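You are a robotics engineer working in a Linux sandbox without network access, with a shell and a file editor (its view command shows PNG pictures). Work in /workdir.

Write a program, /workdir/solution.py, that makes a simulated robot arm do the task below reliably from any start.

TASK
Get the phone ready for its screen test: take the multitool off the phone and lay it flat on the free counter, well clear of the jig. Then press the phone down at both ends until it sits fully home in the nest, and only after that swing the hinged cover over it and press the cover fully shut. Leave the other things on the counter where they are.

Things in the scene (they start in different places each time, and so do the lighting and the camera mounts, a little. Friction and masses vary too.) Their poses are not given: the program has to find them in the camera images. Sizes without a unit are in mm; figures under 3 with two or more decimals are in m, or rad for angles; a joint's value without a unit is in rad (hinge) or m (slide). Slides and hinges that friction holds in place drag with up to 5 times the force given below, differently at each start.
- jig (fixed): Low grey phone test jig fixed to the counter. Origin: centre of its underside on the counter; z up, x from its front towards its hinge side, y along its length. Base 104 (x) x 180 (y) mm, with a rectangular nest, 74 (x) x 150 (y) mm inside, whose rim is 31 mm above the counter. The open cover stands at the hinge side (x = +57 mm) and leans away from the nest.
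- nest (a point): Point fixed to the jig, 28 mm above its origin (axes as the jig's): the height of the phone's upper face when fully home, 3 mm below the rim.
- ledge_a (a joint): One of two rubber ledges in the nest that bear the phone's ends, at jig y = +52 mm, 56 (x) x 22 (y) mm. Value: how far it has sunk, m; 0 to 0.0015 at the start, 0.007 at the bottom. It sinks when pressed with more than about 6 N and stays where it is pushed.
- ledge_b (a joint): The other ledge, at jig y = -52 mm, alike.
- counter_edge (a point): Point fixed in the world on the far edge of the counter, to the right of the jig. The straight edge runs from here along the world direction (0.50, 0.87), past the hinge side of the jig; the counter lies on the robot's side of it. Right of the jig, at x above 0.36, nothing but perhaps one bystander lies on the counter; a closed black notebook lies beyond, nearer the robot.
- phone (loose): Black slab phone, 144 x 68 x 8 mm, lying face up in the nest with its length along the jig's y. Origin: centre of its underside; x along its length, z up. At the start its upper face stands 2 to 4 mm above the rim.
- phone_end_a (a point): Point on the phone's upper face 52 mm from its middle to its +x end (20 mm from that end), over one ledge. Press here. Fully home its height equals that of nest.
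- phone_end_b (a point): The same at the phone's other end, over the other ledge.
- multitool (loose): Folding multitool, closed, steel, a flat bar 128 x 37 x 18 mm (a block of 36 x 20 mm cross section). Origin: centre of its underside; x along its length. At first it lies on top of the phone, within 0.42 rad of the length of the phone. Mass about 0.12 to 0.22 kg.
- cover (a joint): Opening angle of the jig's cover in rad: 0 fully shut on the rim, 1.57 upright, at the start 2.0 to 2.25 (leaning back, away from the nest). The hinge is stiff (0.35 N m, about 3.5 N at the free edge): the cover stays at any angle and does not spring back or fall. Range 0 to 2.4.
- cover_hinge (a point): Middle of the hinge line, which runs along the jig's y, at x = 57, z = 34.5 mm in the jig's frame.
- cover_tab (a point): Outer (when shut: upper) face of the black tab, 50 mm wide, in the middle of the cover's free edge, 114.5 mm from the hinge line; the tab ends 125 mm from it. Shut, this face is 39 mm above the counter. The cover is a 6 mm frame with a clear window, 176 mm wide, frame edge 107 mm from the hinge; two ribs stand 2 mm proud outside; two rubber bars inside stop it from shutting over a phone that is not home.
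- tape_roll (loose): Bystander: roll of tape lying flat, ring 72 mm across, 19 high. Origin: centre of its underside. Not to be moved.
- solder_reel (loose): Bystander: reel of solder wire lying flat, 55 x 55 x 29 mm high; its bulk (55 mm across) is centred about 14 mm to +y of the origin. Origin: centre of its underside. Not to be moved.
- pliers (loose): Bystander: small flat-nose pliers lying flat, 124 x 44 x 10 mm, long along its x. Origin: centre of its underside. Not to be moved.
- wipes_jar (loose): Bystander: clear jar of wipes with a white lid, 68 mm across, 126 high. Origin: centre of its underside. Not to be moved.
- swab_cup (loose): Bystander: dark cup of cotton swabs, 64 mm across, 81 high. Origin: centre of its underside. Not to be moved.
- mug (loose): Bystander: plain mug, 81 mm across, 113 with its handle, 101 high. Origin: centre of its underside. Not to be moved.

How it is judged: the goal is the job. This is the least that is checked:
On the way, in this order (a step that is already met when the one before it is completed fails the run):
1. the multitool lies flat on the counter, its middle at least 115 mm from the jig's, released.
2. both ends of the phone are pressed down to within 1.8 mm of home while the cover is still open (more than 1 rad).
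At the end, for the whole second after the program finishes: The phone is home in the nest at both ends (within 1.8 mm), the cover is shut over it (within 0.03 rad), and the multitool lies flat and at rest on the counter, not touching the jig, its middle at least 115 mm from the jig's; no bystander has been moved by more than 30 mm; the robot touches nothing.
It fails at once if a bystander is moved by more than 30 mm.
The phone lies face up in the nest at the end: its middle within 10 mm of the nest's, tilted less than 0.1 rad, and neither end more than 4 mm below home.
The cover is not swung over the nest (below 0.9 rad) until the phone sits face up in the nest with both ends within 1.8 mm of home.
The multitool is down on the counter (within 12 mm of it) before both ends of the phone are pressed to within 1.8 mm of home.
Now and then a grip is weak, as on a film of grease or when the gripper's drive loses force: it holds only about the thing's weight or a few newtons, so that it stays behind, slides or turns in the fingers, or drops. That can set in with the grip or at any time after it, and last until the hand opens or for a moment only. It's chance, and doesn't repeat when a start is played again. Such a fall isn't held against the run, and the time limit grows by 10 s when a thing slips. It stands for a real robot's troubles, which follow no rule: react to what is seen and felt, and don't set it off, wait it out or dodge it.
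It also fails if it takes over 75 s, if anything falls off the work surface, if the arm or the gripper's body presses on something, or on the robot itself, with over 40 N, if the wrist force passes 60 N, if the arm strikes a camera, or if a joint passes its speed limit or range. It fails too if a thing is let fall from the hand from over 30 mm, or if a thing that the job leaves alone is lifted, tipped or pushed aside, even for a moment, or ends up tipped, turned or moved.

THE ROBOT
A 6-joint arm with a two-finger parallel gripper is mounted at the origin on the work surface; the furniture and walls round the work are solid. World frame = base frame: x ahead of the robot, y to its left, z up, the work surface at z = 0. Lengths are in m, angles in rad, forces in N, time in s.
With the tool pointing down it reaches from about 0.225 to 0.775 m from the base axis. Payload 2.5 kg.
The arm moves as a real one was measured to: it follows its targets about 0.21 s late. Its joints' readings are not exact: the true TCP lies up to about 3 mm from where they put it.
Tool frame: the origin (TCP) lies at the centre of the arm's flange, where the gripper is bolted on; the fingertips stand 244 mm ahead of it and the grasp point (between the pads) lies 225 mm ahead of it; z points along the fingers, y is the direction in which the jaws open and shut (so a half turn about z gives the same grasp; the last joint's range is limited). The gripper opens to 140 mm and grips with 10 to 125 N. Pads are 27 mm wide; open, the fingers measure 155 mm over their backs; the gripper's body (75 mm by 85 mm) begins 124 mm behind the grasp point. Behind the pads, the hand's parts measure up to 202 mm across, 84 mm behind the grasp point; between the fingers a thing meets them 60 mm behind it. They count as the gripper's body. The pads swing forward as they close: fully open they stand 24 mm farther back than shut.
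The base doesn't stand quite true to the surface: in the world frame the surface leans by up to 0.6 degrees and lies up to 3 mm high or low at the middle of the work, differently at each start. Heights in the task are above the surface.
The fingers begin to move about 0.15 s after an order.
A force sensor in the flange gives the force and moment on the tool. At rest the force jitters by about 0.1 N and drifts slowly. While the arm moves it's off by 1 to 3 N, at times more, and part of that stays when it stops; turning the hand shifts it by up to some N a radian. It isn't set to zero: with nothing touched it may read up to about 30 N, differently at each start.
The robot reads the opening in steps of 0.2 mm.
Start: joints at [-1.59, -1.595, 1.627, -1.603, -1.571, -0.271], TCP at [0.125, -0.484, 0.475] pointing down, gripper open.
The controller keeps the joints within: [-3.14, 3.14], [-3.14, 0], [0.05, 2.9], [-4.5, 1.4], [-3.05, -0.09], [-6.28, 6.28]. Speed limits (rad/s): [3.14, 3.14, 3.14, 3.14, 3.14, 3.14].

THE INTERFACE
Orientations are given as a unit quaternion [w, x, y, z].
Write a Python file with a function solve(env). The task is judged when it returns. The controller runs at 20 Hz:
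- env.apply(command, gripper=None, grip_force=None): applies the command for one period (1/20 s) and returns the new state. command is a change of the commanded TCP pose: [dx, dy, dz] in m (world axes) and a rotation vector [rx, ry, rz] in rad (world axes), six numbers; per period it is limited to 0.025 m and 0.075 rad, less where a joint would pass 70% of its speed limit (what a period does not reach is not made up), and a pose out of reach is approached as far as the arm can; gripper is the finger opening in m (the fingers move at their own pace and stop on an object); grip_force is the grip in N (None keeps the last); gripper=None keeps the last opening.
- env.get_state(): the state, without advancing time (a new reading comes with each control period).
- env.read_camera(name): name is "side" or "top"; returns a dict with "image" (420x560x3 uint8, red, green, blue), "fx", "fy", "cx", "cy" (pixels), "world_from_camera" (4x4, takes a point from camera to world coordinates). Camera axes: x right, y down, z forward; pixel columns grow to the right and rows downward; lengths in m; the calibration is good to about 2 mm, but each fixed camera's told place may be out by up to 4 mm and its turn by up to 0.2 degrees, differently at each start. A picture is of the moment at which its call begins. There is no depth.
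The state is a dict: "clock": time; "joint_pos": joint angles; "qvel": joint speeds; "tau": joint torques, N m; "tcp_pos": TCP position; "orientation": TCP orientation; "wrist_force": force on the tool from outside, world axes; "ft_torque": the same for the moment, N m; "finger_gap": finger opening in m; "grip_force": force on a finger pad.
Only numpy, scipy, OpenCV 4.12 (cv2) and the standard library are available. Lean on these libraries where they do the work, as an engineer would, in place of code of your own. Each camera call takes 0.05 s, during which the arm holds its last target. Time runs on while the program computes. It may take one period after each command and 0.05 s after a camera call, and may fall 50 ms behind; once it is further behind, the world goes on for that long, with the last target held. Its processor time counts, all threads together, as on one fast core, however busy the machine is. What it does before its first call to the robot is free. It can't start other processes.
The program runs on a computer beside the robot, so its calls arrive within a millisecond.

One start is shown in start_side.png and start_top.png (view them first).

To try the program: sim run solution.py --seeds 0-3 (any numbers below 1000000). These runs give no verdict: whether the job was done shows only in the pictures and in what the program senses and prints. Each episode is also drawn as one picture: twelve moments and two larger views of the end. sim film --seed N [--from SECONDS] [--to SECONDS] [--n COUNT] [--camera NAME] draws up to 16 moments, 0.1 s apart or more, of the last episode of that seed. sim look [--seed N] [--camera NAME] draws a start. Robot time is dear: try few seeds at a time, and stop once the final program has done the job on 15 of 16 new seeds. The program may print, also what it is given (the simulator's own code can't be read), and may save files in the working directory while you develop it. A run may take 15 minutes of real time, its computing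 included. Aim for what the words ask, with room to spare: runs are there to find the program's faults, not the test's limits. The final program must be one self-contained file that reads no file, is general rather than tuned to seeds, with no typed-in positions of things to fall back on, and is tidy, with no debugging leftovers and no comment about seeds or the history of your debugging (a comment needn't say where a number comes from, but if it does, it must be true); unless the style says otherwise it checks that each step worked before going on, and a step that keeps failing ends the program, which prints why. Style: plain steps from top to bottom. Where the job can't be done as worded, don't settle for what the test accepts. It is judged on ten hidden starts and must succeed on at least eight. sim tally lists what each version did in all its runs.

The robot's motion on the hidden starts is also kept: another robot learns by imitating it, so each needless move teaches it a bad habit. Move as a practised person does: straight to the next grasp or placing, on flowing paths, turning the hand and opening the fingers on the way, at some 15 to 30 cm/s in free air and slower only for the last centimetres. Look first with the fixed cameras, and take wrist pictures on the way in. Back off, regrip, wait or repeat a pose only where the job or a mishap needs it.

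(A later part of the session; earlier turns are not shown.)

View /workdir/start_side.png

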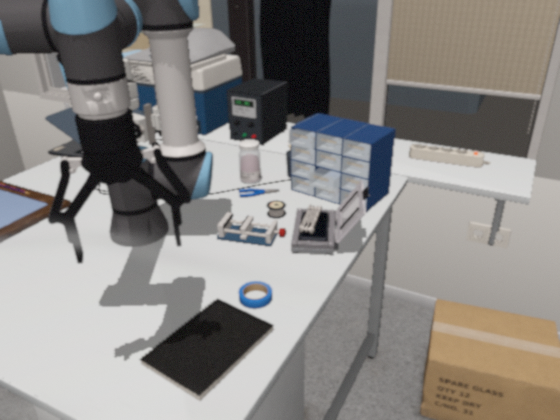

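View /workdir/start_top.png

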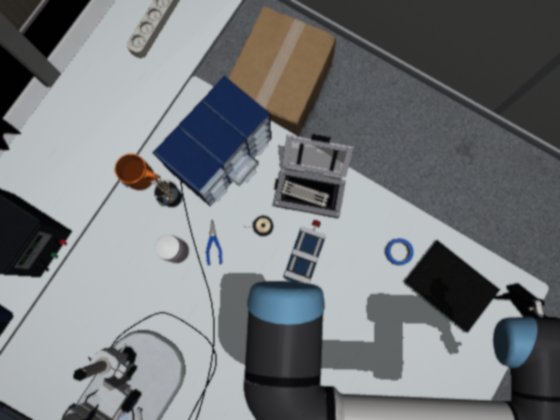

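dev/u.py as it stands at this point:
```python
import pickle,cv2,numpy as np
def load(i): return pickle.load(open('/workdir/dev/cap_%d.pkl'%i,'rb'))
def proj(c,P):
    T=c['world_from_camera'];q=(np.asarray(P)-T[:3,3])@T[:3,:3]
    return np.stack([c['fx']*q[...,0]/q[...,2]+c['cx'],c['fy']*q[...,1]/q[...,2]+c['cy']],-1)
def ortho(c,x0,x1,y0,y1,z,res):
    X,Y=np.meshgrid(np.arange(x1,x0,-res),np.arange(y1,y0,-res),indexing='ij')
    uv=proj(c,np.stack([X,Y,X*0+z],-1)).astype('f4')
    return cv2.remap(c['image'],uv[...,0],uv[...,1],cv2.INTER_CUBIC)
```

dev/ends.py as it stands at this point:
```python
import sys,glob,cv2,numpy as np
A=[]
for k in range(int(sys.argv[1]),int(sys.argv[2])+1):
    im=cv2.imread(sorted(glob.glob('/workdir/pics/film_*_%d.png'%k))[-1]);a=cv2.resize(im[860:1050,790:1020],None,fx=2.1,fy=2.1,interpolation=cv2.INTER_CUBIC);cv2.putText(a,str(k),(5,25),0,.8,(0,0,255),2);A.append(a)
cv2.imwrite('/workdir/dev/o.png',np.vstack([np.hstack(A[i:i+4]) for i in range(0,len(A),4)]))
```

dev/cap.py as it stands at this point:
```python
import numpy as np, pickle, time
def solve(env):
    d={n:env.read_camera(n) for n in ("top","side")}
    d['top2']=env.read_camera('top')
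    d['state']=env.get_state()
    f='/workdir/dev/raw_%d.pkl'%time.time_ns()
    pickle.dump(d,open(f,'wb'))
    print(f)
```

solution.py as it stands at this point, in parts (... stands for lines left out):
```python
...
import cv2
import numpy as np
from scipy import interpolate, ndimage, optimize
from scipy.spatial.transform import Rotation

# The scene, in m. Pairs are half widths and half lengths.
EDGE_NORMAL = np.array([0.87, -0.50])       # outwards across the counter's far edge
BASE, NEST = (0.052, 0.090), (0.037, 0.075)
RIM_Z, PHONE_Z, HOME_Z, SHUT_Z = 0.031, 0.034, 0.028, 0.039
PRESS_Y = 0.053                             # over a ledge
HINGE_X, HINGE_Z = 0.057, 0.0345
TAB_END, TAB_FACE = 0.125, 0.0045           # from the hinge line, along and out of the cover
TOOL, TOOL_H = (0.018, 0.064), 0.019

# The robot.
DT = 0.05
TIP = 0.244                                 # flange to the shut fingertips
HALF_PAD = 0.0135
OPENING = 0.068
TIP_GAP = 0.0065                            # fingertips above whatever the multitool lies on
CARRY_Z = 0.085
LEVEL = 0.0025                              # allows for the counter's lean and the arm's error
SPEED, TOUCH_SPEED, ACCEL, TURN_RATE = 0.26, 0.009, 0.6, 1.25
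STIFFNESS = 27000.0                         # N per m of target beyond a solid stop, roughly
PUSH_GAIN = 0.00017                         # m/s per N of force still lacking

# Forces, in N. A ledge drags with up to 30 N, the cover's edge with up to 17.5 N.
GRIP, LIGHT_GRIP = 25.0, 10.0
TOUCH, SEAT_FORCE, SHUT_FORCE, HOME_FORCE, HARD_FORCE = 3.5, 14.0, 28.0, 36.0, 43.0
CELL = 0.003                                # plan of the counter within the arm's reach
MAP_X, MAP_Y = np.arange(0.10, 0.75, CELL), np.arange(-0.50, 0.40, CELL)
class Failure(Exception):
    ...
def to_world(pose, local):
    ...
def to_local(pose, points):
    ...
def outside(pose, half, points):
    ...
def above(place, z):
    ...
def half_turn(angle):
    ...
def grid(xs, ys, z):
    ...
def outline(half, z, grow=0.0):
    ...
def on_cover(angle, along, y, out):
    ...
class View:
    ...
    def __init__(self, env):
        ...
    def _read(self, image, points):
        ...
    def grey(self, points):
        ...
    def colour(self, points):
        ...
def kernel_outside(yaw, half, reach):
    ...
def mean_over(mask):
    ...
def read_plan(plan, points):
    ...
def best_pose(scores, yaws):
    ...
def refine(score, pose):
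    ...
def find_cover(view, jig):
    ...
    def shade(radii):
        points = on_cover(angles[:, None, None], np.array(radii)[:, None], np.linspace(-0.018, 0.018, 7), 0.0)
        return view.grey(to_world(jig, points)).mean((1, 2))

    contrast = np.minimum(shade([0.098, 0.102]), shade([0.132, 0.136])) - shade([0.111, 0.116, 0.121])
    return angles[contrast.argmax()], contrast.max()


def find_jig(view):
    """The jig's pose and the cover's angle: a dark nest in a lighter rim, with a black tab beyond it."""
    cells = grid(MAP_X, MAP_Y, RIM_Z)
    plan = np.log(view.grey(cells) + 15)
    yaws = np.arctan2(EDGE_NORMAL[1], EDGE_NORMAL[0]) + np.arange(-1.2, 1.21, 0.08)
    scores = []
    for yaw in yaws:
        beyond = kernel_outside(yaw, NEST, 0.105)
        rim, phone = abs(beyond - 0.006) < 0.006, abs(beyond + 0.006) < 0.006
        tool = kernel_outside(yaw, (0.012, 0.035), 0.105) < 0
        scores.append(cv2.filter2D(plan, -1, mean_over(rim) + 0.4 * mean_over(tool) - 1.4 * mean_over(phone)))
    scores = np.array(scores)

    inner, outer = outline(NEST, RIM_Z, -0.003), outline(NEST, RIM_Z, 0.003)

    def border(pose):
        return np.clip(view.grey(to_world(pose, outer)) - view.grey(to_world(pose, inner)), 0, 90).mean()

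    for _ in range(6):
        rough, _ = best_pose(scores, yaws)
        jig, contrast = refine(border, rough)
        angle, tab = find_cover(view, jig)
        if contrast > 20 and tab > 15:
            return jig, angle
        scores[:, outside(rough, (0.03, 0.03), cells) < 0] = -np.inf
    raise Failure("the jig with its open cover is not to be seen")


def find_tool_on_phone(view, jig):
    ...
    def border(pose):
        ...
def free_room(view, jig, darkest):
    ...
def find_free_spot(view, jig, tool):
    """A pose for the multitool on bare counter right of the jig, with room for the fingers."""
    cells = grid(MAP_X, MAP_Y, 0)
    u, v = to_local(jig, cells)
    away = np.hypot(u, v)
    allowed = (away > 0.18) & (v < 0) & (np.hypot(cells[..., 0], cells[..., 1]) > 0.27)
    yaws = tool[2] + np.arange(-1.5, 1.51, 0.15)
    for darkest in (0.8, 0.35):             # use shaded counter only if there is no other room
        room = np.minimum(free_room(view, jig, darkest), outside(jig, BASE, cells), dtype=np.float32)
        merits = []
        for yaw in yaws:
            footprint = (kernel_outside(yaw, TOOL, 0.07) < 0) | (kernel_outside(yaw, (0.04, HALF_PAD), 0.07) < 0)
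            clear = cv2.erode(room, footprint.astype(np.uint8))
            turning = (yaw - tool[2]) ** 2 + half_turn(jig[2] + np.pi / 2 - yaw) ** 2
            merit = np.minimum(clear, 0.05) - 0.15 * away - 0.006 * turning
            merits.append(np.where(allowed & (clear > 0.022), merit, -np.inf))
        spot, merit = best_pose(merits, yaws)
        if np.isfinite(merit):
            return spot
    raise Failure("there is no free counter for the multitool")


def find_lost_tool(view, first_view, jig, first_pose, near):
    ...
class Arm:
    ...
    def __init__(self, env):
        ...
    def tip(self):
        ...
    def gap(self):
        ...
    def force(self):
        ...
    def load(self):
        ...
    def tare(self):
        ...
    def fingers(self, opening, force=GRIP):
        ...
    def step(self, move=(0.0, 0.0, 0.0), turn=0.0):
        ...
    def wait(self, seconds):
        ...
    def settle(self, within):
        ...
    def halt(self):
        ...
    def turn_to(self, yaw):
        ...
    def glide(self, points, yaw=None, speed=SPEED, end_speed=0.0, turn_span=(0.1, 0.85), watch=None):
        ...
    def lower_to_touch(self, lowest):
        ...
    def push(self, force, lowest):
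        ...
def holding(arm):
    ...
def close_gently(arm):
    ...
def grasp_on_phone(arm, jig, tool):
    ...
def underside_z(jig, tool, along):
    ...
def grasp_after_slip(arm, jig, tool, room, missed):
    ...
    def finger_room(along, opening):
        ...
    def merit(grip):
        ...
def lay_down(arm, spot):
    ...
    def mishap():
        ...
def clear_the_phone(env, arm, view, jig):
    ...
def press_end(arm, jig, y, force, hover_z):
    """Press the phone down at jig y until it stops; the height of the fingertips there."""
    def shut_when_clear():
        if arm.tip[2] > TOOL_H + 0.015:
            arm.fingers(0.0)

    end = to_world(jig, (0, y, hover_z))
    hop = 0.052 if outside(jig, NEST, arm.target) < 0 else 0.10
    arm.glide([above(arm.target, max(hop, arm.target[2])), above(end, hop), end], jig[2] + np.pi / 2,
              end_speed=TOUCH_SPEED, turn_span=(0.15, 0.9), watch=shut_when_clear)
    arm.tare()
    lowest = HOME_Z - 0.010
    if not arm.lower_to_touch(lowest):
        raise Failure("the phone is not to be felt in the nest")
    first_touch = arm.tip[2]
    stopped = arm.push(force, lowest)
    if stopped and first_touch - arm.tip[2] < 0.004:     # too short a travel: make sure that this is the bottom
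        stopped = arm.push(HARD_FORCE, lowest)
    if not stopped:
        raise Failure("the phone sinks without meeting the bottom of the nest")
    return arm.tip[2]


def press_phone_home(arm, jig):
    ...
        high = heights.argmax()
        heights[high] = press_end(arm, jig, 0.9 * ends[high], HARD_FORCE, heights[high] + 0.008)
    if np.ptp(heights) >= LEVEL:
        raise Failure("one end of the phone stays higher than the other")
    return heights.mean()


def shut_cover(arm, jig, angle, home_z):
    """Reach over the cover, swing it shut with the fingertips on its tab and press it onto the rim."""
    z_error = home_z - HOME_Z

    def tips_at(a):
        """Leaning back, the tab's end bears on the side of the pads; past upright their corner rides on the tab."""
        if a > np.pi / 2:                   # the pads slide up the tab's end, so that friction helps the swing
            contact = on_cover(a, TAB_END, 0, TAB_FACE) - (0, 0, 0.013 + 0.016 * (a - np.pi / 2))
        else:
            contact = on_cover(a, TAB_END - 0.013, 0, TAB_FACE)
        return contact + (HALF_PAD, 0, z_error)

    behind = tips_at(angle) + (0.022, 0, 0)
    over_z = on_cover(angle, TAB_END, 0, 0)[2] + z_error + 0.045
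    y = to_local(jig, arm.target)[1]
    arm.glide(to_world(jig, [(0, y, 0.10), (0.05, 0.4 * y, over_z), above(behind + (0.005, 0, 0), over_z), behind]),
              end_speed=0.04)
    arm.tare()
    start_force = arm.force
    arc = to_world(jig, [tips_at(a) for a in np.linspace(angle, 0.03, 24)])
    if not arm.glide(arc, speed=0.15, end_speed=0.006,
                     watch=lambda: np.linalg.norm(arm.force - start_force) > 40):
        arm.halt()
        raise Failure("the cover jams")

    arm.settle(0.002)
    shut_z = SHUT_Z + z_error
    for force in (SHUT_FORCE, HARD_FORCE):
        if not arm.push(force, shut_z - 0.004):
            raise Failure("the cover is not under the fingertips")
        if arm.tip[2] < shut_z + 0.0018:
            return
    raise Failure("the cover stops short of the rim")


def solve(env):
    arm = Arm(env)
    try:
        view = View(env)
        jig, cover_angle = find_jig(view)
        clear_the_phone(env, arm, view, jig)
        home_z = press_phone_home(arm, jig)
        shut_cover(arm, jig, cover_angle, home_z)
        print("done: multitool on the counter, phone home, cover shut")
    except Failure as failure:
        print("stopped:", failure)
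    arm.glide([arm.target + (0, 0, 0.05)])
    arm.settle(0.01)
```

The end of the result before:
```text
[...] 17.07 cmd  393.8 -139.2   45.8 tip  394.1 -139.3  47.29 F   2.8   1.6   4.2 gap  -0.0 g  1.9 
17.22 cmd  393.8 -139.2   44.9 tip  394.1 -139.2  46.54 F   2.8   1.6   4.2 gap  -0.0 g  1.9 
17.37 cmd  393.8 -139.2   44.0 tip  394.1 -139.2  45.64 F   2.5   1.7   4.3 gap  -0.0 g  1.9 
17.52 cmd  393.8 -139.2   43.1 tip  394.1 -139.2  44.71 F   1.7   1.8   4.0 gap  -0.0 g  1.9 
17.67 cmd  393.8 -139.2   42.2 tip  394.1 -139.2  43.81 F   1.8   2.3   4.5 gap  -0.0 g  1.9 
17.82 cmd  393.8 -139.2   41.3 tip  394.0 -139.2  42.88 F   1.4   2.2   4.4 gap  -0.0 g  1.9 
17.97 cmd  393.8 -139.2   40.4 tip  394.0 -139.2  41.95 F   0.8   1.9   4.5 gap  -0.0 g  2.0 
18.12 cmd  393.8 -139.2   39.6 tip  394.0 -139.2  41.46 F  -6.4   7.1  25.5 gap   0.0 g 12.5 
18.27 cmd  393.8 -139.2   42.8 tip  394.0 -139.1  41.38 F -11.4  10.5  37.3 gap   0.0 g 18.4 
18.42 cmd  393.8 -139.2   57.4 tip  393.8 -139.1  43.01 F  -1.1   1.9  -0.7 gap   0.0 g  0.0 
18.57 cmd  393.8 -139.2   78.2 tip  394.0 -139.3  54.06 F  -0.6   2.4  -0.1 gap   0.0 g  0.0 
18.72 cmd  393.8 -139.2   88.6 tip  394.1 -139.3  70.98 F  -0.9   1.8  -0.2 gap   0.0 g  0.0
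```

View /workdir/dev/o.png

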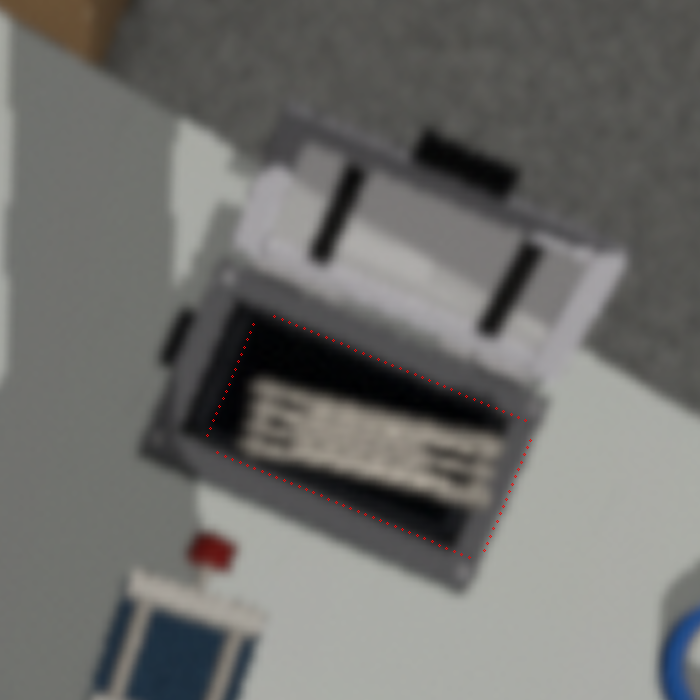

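```bash
cd /workdir; sim run dev/cap.py --seeds 100-123 > dev/log; python3 - <<'E'
import re,os,sys,pickle
for s,f in re.findall(r'seed (\d+):.*?(/workdir/dev/raw_\d+.pkl)',open('dev/log').read(),re.S): os.rename(f,'dev/cap_%s.pkl'%s)
sys.path[:0]=['/workdir','/workdir/dev']
from solution import *
from u import load
class E:
    def __init__(s,c): s.c=c
    def read_camera(s,n): return s.c
ys=np.arange(-.08,.0801,.001)
for i in [*range(12),*range(100,124)]:
    v=View(E(load(i)['top']));J,a=find_jig(v)
    g=v.grey(to_world(J,on_cover(a,np.linspace(.035,.075,9)[:,None],ys,-.003))).mean(0);g=ndimage.gaussian_filter1d(g,2)
    t=v.grey(to_world(J,on_cover(a,np.array([.112,.116,.12])[:,None],ys,0))).mean(0);t=ndimage.uniform_filter1d(t,51)
    l,r=ys[g[:80].argmin()],ys[80+g[80:].argmin()]
    print(i,J.round(3),round(a,2),'bars mid %.1f half %.1f tab %.0f'%((l+r)*500,(r-l)*500,ys[t.argmin()]*1e3))
E
```

```text
0 [ 0.453 -0.126 -0.896] 2.25 bars mid 0.5 half 45.5 tab 0
1 [ 0.436 -0.091 -0.35 ] 2.26 bars mid -1.0 half 45.0 tab -1
2 [ 0.445 -0.121 -0.839] 2.14 bars mid 0.0 half 45.0 tab -1
3 [ 0.443 -0.089 -0.385] 2.11 bars mid -1.0 half 45.0 tab -2
4 [ 0.454 -0.095 -0.846] 2.12 bars mid 1.0 half 45.0 tab 2
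5 [ 0.453 -0.058 -0.691] 2.13 bars mid -0.5 half 44.5 tab -1
6 [ 0.45  -0.142 -0.151] 2.13 bars mid -1.0 half 45.0 tab -1
7 [ 0.452 -0.067 -0.502] 2.22 bars mid 1.0 half 45.0 tab 0
8 [ 0.442 -0.037 -0.316] 2.07 bars mid 1.0 half 45.0 tab 0
9 [ 0.464 -0.063 -0.764] 2.19 bars mid 0.0 half 45.0 tab 0
10 [ 0.459 -0.132 -0.788] 2.17 bars mid 0.0 half 45.0 tab 0
11 [ 0.432 -0.097 -0.877] 2.17 bars mid -1.0 half 45.0 tab -1
100 [ 0.454 -0.091 -0.866] 2.17 bars mid 0.5 half 44.5 tab 1
101 [ 0.445 -0.075 -0.852] 2.19 bars mid 0.0 half 45.0 tab -1
102 [ 0.443 -0.084 -0.683] 2.21 bars mid 0.0 half 45.0 tab 0
103 [ 0.437 -0.07  -0.705] 2.18 bars mid -1.0 half 45.0 tab -2
104 [ 0.442 -0.089 -0.302] 2.11 bars mid 0.0 half 45.0 tab 0
105 [ 0.446 -0.134 -0.386] 2.08 bars mid -1.0 half 45.0 tab 0
106 [ 0.456 -0.157 -0.567] 2.26 bars mid 1.0 half 45.0 tab 1
107 [ 0.452 -0.102 -0.352] 2.03 bars mid 0.0 half 45.0 tab 1
108 [ 0.446 -0.089 -0.204] 2.04 bars mid 0.0 half 45.0 tab 0
109 [ 0.447 -0.06  -0.644] 2.18 bars mid 0.0 half 45.0 tab 0
110 [ 0.451 -0.097 -0.529] 2.04 bars mid 0.0 half 45.0 tab 0
111 [ 0.432 -0.155 -0.394] 2.01 bars mid 13.5 half 45.5 tab 13
112 [ 0.452 -0.089 -0.619] 2.06 bars mid 1.0 half 45.0 tab 1
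113 [ 0.441 -0.139 -0.444] 2.1 bars mid -1.0 half 45.0 tab -1
114 [ 0.433 -0.121 -0.762] 2.19 bars mid 0.0 half 45.0 tab 1
115 [ 0.45  -0.086 -0.294] 2.14 bars mid 1.0 half 45.0 tab 1
116 [ 0.437 -0.049 -0.197] 2.26 bars mid 1.0 half 45.0 tab 1
117 [ 0.453 -0.138 -0.637] 2.02 bars mid 1.0 half 45.0 tab 0
118 [ 0.454 -0.042 -0.742] 2.18 bars mid 0.0 half 45.0 tab 0
119 [ 0.443 -0.122 -0.425] 2.04 bars mid 0.0 half 45.0 tab 0
120 [ 0.435 -0.1   -0.593] 2.21 bars mid 1.0 half 45.0 tab 2
121 [ 0.447 -0.126 -0.465] 2.26 bars mid 0.0 half 45.0 tab -1
122 [ 0.432 -0.094 -0.411] 2.03 bars mid 1.0 half 45.0 tab 2
123 [ 0.455 -0.149 -0.772] 2.23 bars mid 1.5 half 45.5 tab 1
```

```bash
cd /workdir; python3 - <<'E'
s=open('solution.py').read()
def rep(a,b):
    global s
    assert s.count(a)==1,a
    s=s.replace(a,b)
def between(a,b,new):
    global s
    i=s.index(a);j=s.index(b,i);s=s[:i]+new+s[j:]
rep("TOOL, TOOL_H =","BAR_Y = 0.045                               # the cover's two black rubber bars\nTOOL, TOOL_H =")
rep("def find_jig(view):",'''def centre_on_bars(view, jig, angle):
    """The jig's pose, slid along its length to fit the cover's bars, which the multitool never hides."""
    slides = np.arange(-0.025, 0.0251, 0.0005)
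    across = np.add.outer([-BAR_Y, BAR_Y], np.linspace(-0.004, 0.004, 5)).ravel()
    bars = on_cover(angle, np.linspace(0.035, 0.075, 9)[:, None], slides[:, None, None] + across, -0.003)
    slide = slides[view.grey(to_world(jig, bars)).mean((1, 2)).argmin()]
    return np.r_[to_world(jig, (0, slide, 0))[:2], jig[2]]


def find_jig(view):''')
rep("""        angle, tab = find_cover(view, jig)
""","""        jig = centre_on_bars(view, jig, find_cover(view, jig)[0])
        angle, tab = find_cover(view, jig)
""")
rep('''until it stops; the height of the fingertips there."""''','''until it stops; the fingertips' height there, and how far it sank."""''')
between("    stopped = arm.push(force, lowest)","def shut_cover",'''    if not arm.push(force, lowest):
        raise Failure("the phone sinks without meeting the bottom of the nest")
    return arm.tip[2], first_touch - arm.tip[2]


def press_phone_home(arm, jig):
    """Press both ends until they stop at the same height; that height, as the arm measures it."""
    ends = (-PRESS_Y, PRESS_Y)
    first = press_end(arm, jig, ends[0], HOME_FORCE, PHONE_Z + 0.008)
    second = press_end(arm, jig, ends[1], HOME_FORCE, first[0] + 0.012)
    heights, travels = np.transpose([first, second])
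    for k in (1, 0):                        # an end that stopped early is pressed harder, farther from the rim
        if travels[k] < FULL_TRAVEL or heights[k] > heights.min() + 0.0018:
            print("one end of the phone may not be home: pressing it again")
            heights[k], _ = press_end(arm, jig, 0.85 * ends[k], HARD_FORCE, heights[k] + 0.008)
    if np.ptp(heights) > 0.0022:            # more than the counter's lean and the arm's error explain
        raise Failure("one end of the phone stays higher than the other")
    return heights.mean()


''')
between("LEVEL = 0.0025","SPEED, TOUCH","")
rep("HINGE_X, HINGE_Z =","FULL_TRAVEL = 0.0046                        # a ledge sinks at least 5.5 mm, the phone's end a little less\nHINGE_X, HINGE_Z =")
open('solution.py','w').write(s)
E
cd dev; python3 - <<'E'
import sys;sys.path[:0]=['/workdir']
from solution import *
from u import load,ortho
class E:
    def __init__(s,c): s.c=c
    def read_camera(s,n): return s.c
A=[]
for i in [*range(12),*range(100,124)]:
    c=load(i)['top'];v=View(E(c));J,a=find_jig(v);T=find_tool_on_phone(v,J);S=find_free_spot(v,J,T)
    o=ortho(c,.17,.57,-.31,.05,.04,.0012)[...,::-1].copy()
    e=v.eye
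    for P,col in((to_world(J,outline(NEST,RIM_Z)),(0,255,0)),(to_world(T,outline(TOOL,.053)),(0,0,255)),(to_world(S,outline(TOOL,0)),(255,0,0))):
        P=e+(P-e)*((.04-e[2])/(P[:,2:]-e[2]))
        for q in P: o[min(int(round((.57-q[0])/.0012)),o.shape[0]-1),int(round((.05-q[1])/.0012))]=col
    cv2.putText(o,str(i),(5,20),0,.6,(0,0,255),2);A.append(o)
    if i==111: print(J,a)
cv2.imwrite('o.png',np.vstack([np.hstack(A[i:i+6]) for i in range(0,36,6)]))
import pickle
for k in (5,6,7,9,10,11,12,13,14):
    d=pickle.load(open('run_%d.pkl'%k,'rb'));m=[i for i,n in d['marks'] if n in('press_end','shut_cover')];r=[]
    for a,b in zip(m,m[1:]):
        L=[s for _,_,s in d['log'][a:b]];f=np.array([s['wrist_force'][2] for s in L]);z=np.array([s['tcp_pos'][2] for s in L]);j=20+np.argmax(f[20:]-f[20]>3.5+.7);r.append(round((z[j]-z[-1])*1e3,1))
    print(k,r)
E
```

View /workdir/dev/o.png

```text
[ 0.43715779 -0.14254588 -0.39359469] 2.0100000000000002
5 [np.float64(5.7), np.float64(6.2)]
6 [np.float64(6.1), np.float64(7.4)]
7 [np.float64(4.9), np.float64(7.6)]
9 [np.float64(5.9), np.float64(7.4)]
10 [np.float64(5.2), np.float64(6.5)]
11 [np.float64(6.7), np.float64(7.2)]
12 [np.float64(5.5), np.float64(6.5)]
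13 [np.float64(5.6), np.float64(7.3)]
14 [np.float64(5.9), np.float64(7.0)]
```

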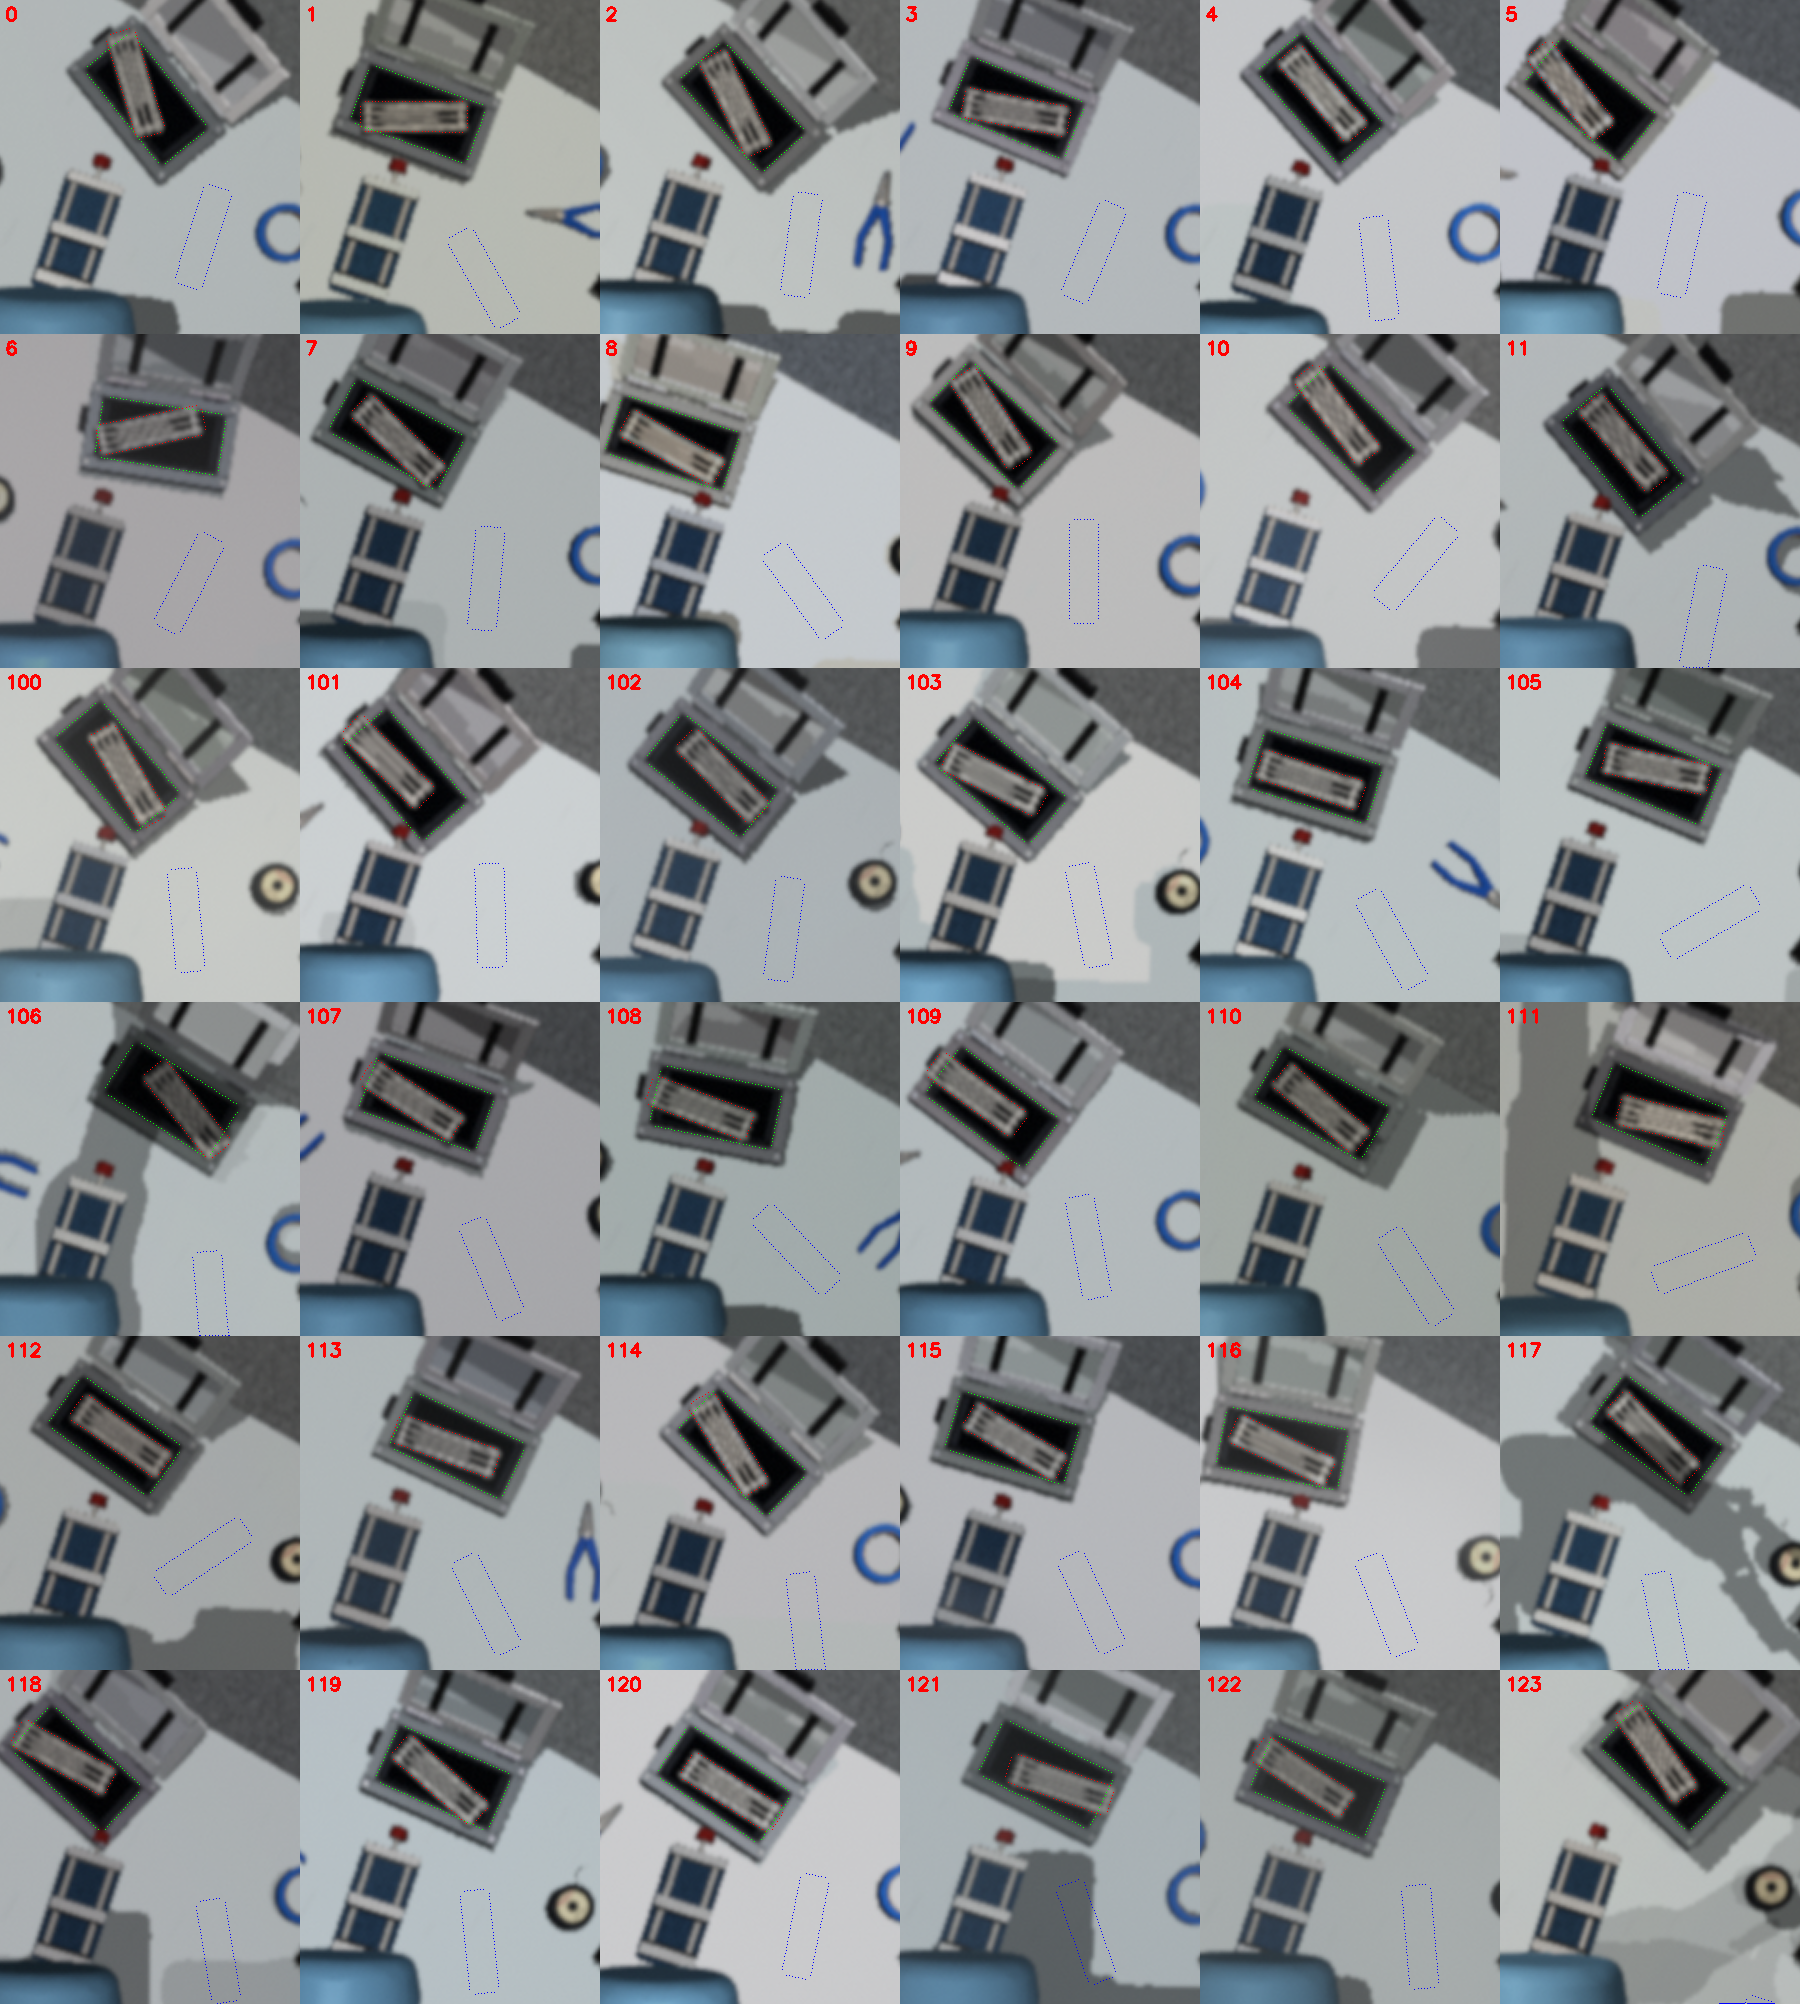

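```bash
cd /workdir; python3 - <<'E'
s=open('solution.py').read()
def rep(a,b):
    global s
    assert s.count(a)==1,a
    s=s.replace(a,b)
rep("    for darkest in (0.8, 0.35):             # use shaded counter only if there is no other room","    for darkest, farthest in ((0.8, 0.25), (0.35, 0.4)):    # use shaded counter only if no lit room is near")
rep("allowed & (clear > 0.022)","allowed & (away < farthest) & (clear > 0.022)")
open('solution.py','w').write(s)
E
cd dev; python3 - <<'E'
import sys;sys.path[:0]=['/workdir']
import solution as S
from solution import *
from u import load
class E:
    def __init__(s,c): s.c=c
    def read_camera(s,n): return s.c
log=[];r0=S.refine;c0=S.find_cover
def r(*a): x=r0(*a);log.append(round(x[1]));return x
def c(*a): x=c0(*a);log.append(round(x[1]));return x
S.refine=r;S.find_cover=c
for i in [*range(12),*range(100,124)]:
    log.clear();v=View(E(load(i)['top']));J,a=find_jig(v);T=find_tool_on_phone(v,J);P=find_free_spot(v,J,T)
    print(i,log,P.round(3),np.hypot(*(P-J)[:2]).round(3))
# darkened copies, and the score of wrong candidates
for i in (106,111,11,6):
    cam=dict(load(i)['top']);J0=find_jig(View(E(cam)))[0];cam['image']=(cam['image']*.6).astype('u1');log.clear()
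    try: J=find_jig(View(E(cam)))[0];print(i,'dark',log,(J-J0).round(4))
    except Failure as f: print(i,'dark',log,f)
E
```

```text
0 [43, 67, 67, 64] [ 0.289 -0.2   -1.878] 0.181
1 [49, 70, 70, 68] [ 0.238 -0.176 -1.058] 0.214
2 [50, 70, 70, 71] [ 0.28  -0.197 -1.704] 0.181
3 [70, 61, 61, 72] [ 0.271 -0.188  1.16 ] 0.197
4 [67, 65, 65, 80] [ 0.25  -0.17  -1.458] 0.218
5 [62, 63, 64, 69] [ 0.28  -0.173 -1.79 ] 0.207
6 [45, 43, 43, 46] [ 0.274 -0.182  1.096] 0.18
7 [48, 58, 58, 68] [ 0.28  -0.179 -1.659] 0.206
8 [78, 65, 65, 77] [ 0.265 -0.2   -0.944] 0.24
9 [73, 63, 63, 71] [ 0.289 -0.176 -1.575] 0.208
10 [59, 76, 76, 74] [ 0.298 -0.215 -2.272] 0.181
11 [42, 69, 69, 67] [ 0.232 -0.2   -1.768] 0.224
100 [40, 54, 54, 59] [ 0.271 -0.179 -1.483] 0.203
101 [60, 76, 76, 70] [ 0.277 -0.185 -1.539] 0.2
102 [45, 55, 55, 57] [ 0.259 -0.176 -1.697] 0.206
103 [58, 64, 64, 74] [ 0.277 -0.182 -1.374] 0.194
104 [65, 72, 72, 78] [ 0.247 -0.185 -1.066] 0.218
105 [63, 66, 66, 73] [ 0.268 -0.209  0.528] 0.193
106 [28, 66, 65, 41] [ 0.241 -0.197 -1.638] 0.219
107 [51, 55, 55, 64] [ 0.253 -0.185 -1.167] 0.215
108 [46, 62, 62, 62] [ 0.277 -0.191 -0.812] 0.197
109 [57, 63, 63, 72] [ 0.28  -0.182 -1.39 ] 0.206
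110 [43, 62, 62, 63] [ 0.244 -0.215 -1.004] 0.238
111 [38, 40, 55, 71] [ 0.259 -0.2    0.356] 0.187
112 [42, 61, 61, 66] [ 0.31 -0.2   0.59] 0.181
113 [53, 57, 57, 59] [ 0.25  -0.179 -1.108] 0.195
114 [60, 60, 60, 71] [ 0.226 -0.203 -1.459] 0.223
115 [54, 59, 59, 74] [ 0.253 -0.185 -1.132] 0.221
116 [55, 45, 45, 64] [ 0.25  -0.179 -1.189] 0.228
117 [50, 78, 78, 67] [ 0.226 -0.152 -1.377] 0.228
118 [46, 58, 58, 62] [ 0.313 -0.188 -0.208] 0.203
119 [59, 68, 68, 73] [ 0.247 -0.17  -1.468] 0.202
120 [76, 65, 64, 77] [ 0.265 -0.203 -1.764] 0.2
121 [37, 55, 55, 49] [ 0.259 -0.179 -1.23 ] 0.196
122 [35, 45, 45, 50] [ 0.253 -0.221 -1.487] 0.221
123 [51, 68, 69, 69] [ 0.22  -0.188 -1.56 ] 0.24
106 dark [17, 39, 39, 16, 6, -2, 25, 0, 0, 25, 1, 2, 31, 0, 1, 30, -2, -1] the jig with its open cover is not to be seen
111 dark [23, 24, 33] [-0.      0.     -0.0001]
11 dark [25, 41, 41] [-0.      0.      0.0005]
6 dark [27, 26, 26] [0. 0. 0.]
```

```bash
cd /workdir; sed -i 's/if contrast > 20 and tab > 15:/if contrast > 10 and tab > 15:/' solution.py; (sim run solution.py --seeds 111; sim run solution.py --seeds 200-203; sim run solution.py --seeds 204-207) | grep -v -e drawn -e printed; python3 dev/ends.py 200 207
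```

View /workdir/dev/o.png

```text
seed 111: ran (19.77 s, 0.17 s of it while the program computed)
  peaks (forces smoothed over 0.04 s; joint_speed as a share of its limit): {'wrist_N': 47.1, 'joint_speed': 0.49}
    done: multitool on the counter, phone home, cover shut
1 run
seed 200: ran (21.05 s, 0.2 s of it while the program computed)
  peaks (forces smoothed over 0.04 s; joint_speed as a share of its limit): {'wrist_N': 46.36, 'joint_speed': 0.53}
    done: multitool on the counter, phone home, cover shut
seed 201: ran (21.07 s, 0.17 s of it while the program computed)
  peaks (forces smoothed over 0.04 s; joint_speed as a share of its limit): {'wrist_N': 45.48, 'joint_speed': 0.5}
    done: multitool on the counter, phone home, cover shut
seed 202: ran (20.74 s, 0.19 s of it while the program computed)
  peaks (forces smoothed over 0.04 s; joint_speed as a share of its limit): {'wrist_N': 47.45, 'joint_speed': 0.48}
    done: multitool on the counter, phone home, cover shut
seed 203: ran (20.42 s, 0.28 s of it while the program computed)
  peaks (forces smoothed over 0.04 s; joint_speed as a share of its limit): {'wrist_N': 47.05, 'joint_speed': 0.53}
    done: multitool on the counter, phone home, cover shut
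4 run
seed 204: ran (20.72 s, 0.27 s of it while the program computed)
  peaks (forces smoothed over 0.04 s; joint_speed as a share of its limit): {'wrist_N': 47.51, 'joint_speed': 0.57}
    done: multitool on the counter, phone home, cover shut
seed 205: ran (30.41 s, 0.41 s of it while the program computed)
  peaks (forces smoothed over 0.04 s; joint_speed as a share of its limit): {'wrist_N': 45.7, 'joint_speed': 0.54}
    the multitool has slipped or was missed: looking for it
    done: multitool on the counter, phone home, cover shut
seed 206: ran (21.64 s, 0.19 s of it while the program computed)
  peaks (forces smoothed over 0.04 s; joint_speed as a share of its limit): {'wrist_N': 46.39, 'joint_speed': 0.34}
    done: multitool on the counter, phone home, cover shut
seed 207: ran (20.18 s, 0.18 s of it while the program computed)
  peaks (forces smoothed over 0.04 s; joint_speed as a share of its limit): {'wrist_N': 47.68, 'joint_speed': 0.53}
    done: multitool on the counter, phone home, cover shut
4 run
```

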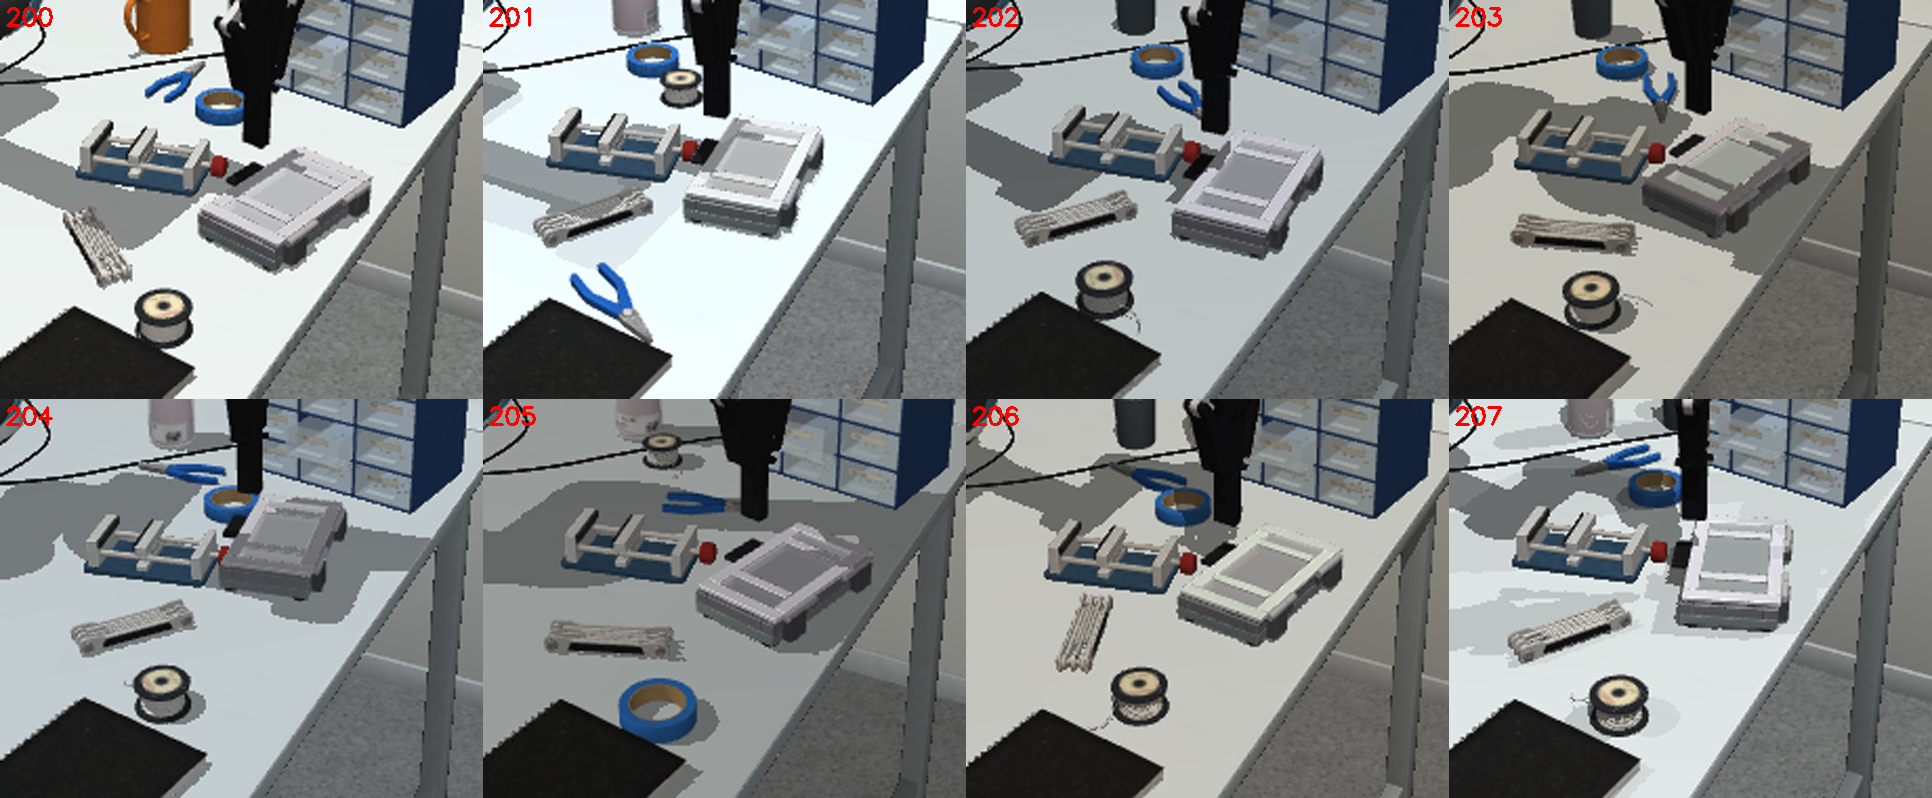

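```bash
cd /workdir; (sim run solution.py --seeds 208-211; sim run solution.py --seeds 212-215) | grep -v -e drawn -e printed; python3 dev/ends.py 208 215; sim tally | tail -4; sim film --seed 205 --from 3.3 --to 5.5 --n 8 --camera side; cp pics/part_*_205.png dev/b.png
```

View /workdir/dev/o.png

View /workdir/dev/b.png

```text
seed 208: ran (21.17 s, 0.17 s of it while the program computed)
  peaks (forces smoothed over 0.04 s; joint_speed as a share of its limit): {'wrist_N': 44.72, 'joint_speed': 0.5}
    done: multitool on the counter, phone home, cover shut
seed 209: ran (20.38 s, 0.18 s of it while the program computed)
  peaks (forces smoothed over 0.04 s; joint_speed as a share of its limit): {'wrist_N': 45.25, 'joint_speed': 0.4}
    done: multitool on the counter, phone home, cover shut
seed 210: ran (21.08 s, 0.18 s of it while the program computed)
  peaks (forces smoothed over 0.04 s; joint_speed as a share of its limit): {'wrist_N': 44.93, 'joint_speed': 0.56}
    done: multitool on the counter, phone home, cover shut
seed 211: ran (20.48 s, 0.18 s of it while the program computed)
  peaks (forces smoothed over 0.04 s; joint_speed as a share of its limit): {'wrist_N': 44.85, 'joint_speed': 0.51}
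    done: multitool on the counter, phone home, cover shut
4 run
seed 212: ran (20.79 s, 0.19 s of it while the program computed)
  peaks (forces smoothed over 0.04 s; joint_speed as a share of its limit): {'wrist_N': 46.19, 'joint_speed': 0.52}
    done: multitool on the counter, phone home, cover shut
seed 213: ran (20.83 s, 0.18 s of it while the program computed)
  peaks (forces smoothed over 0.04 s; joint_speed as a share of its limit): {'wrist_N': 45.18, 'joint_speed': 0.48}
    done: multitool on the counter, phone home, cover shut
seed 214: ran (20.98 s, 0.18 s of it while the program computed)
  peaks (forces smoothed over 0.04 s; joint_speed as a share of its limit): {'wrist_N': 46.77, 'joint_speed': 0.4}
    done: multitool on the counter, phone home, cover shut
seed 215: ran (20.29 s, 0.19 s of it while the program computed)
  peaks (forces smoothed over 0.04 s; joint_speed as a share of its limit): {'wrist_N': 46.99, 'joint_speed': 0.39}
    done: multitool on the counter, phone home, cover shut
4 run
version 14, dev/trial.py: 3 runs, on seeds 12-14; peak wrist force 47 N, highest fall 0 mm, largest shift of a thing to be left alone 0 mm
version 15, solution.py: 16 runs, on seeds 100-115; peak wrist force 52 N, highest fall 0 mm, largest shift of a thing to be left alone 0 mm
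version 16, dev/trial.py: 1 runs, on seeds 111; peak wrist force 48 N, highest fall 0 mm, largest shift of a thing to be left alone 0 mm
version 17, solution.py as it stands: 17 runs, on seeds 111,200-215; peak wrist force 48 N, highest fall 0 mm, largest shift of a thing to be left alone 0 mm
picture: /workdir/pics/part_4_205.png
```

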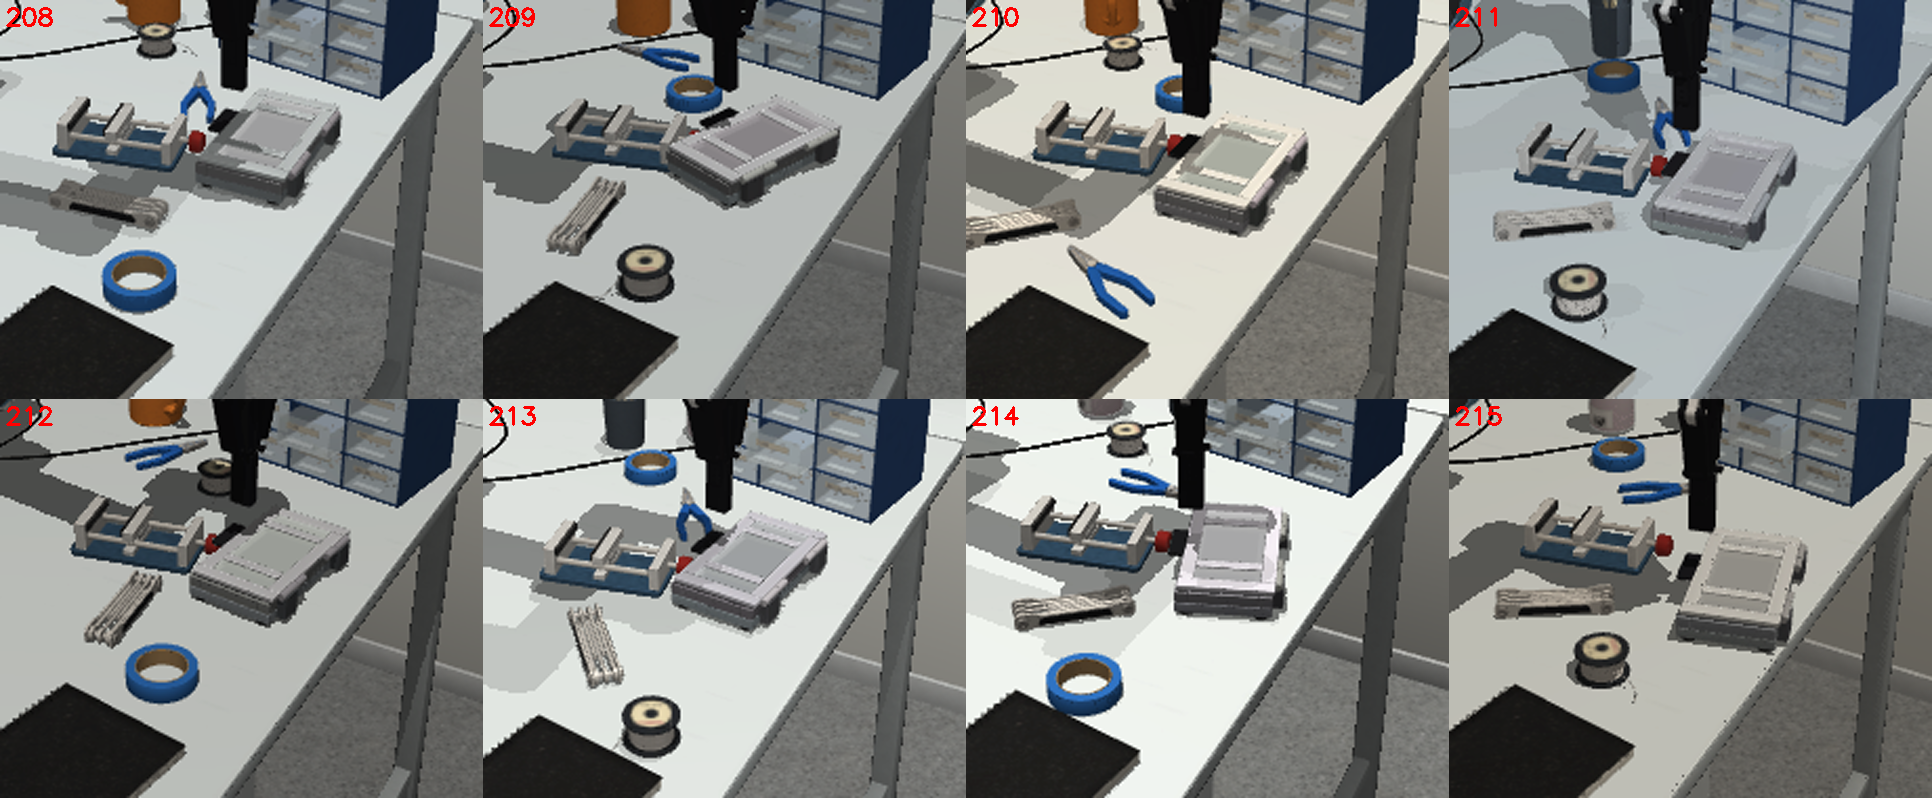

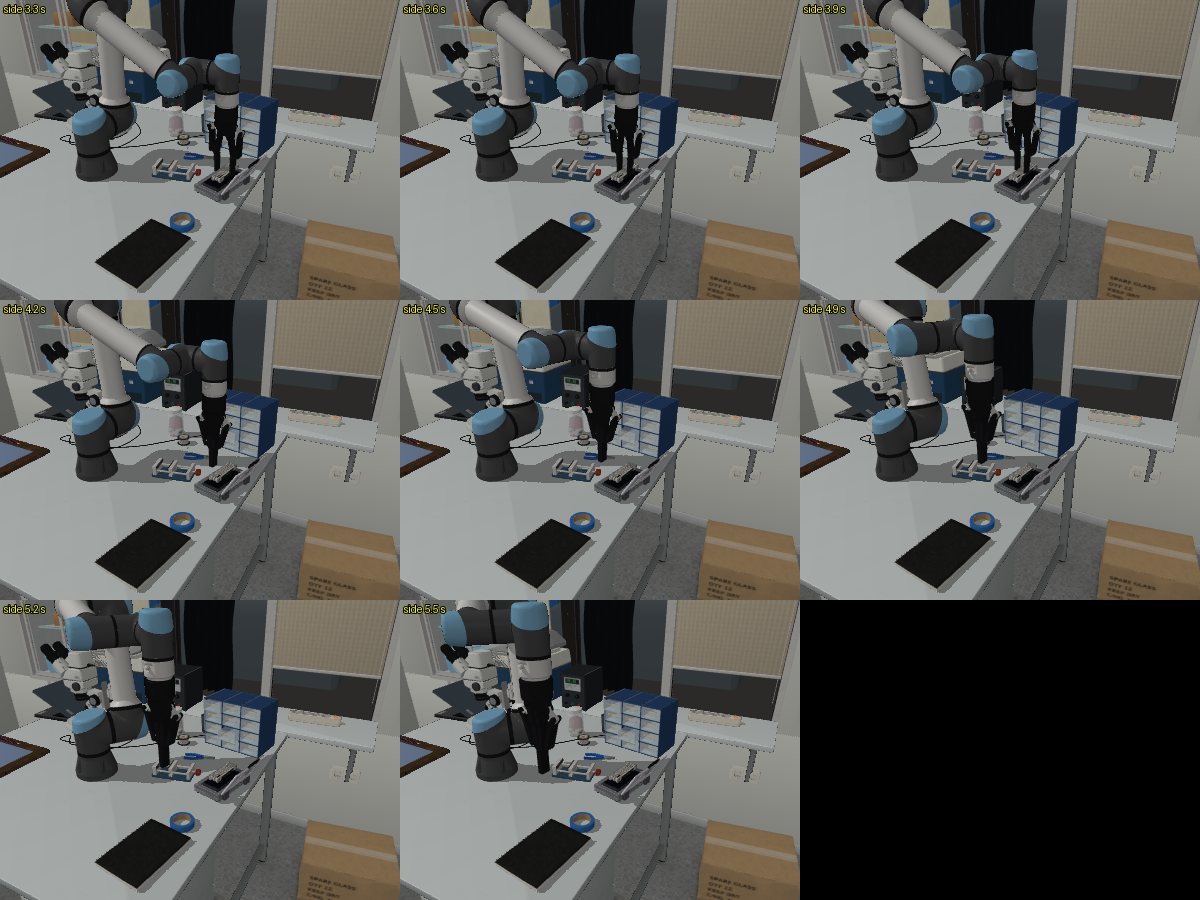

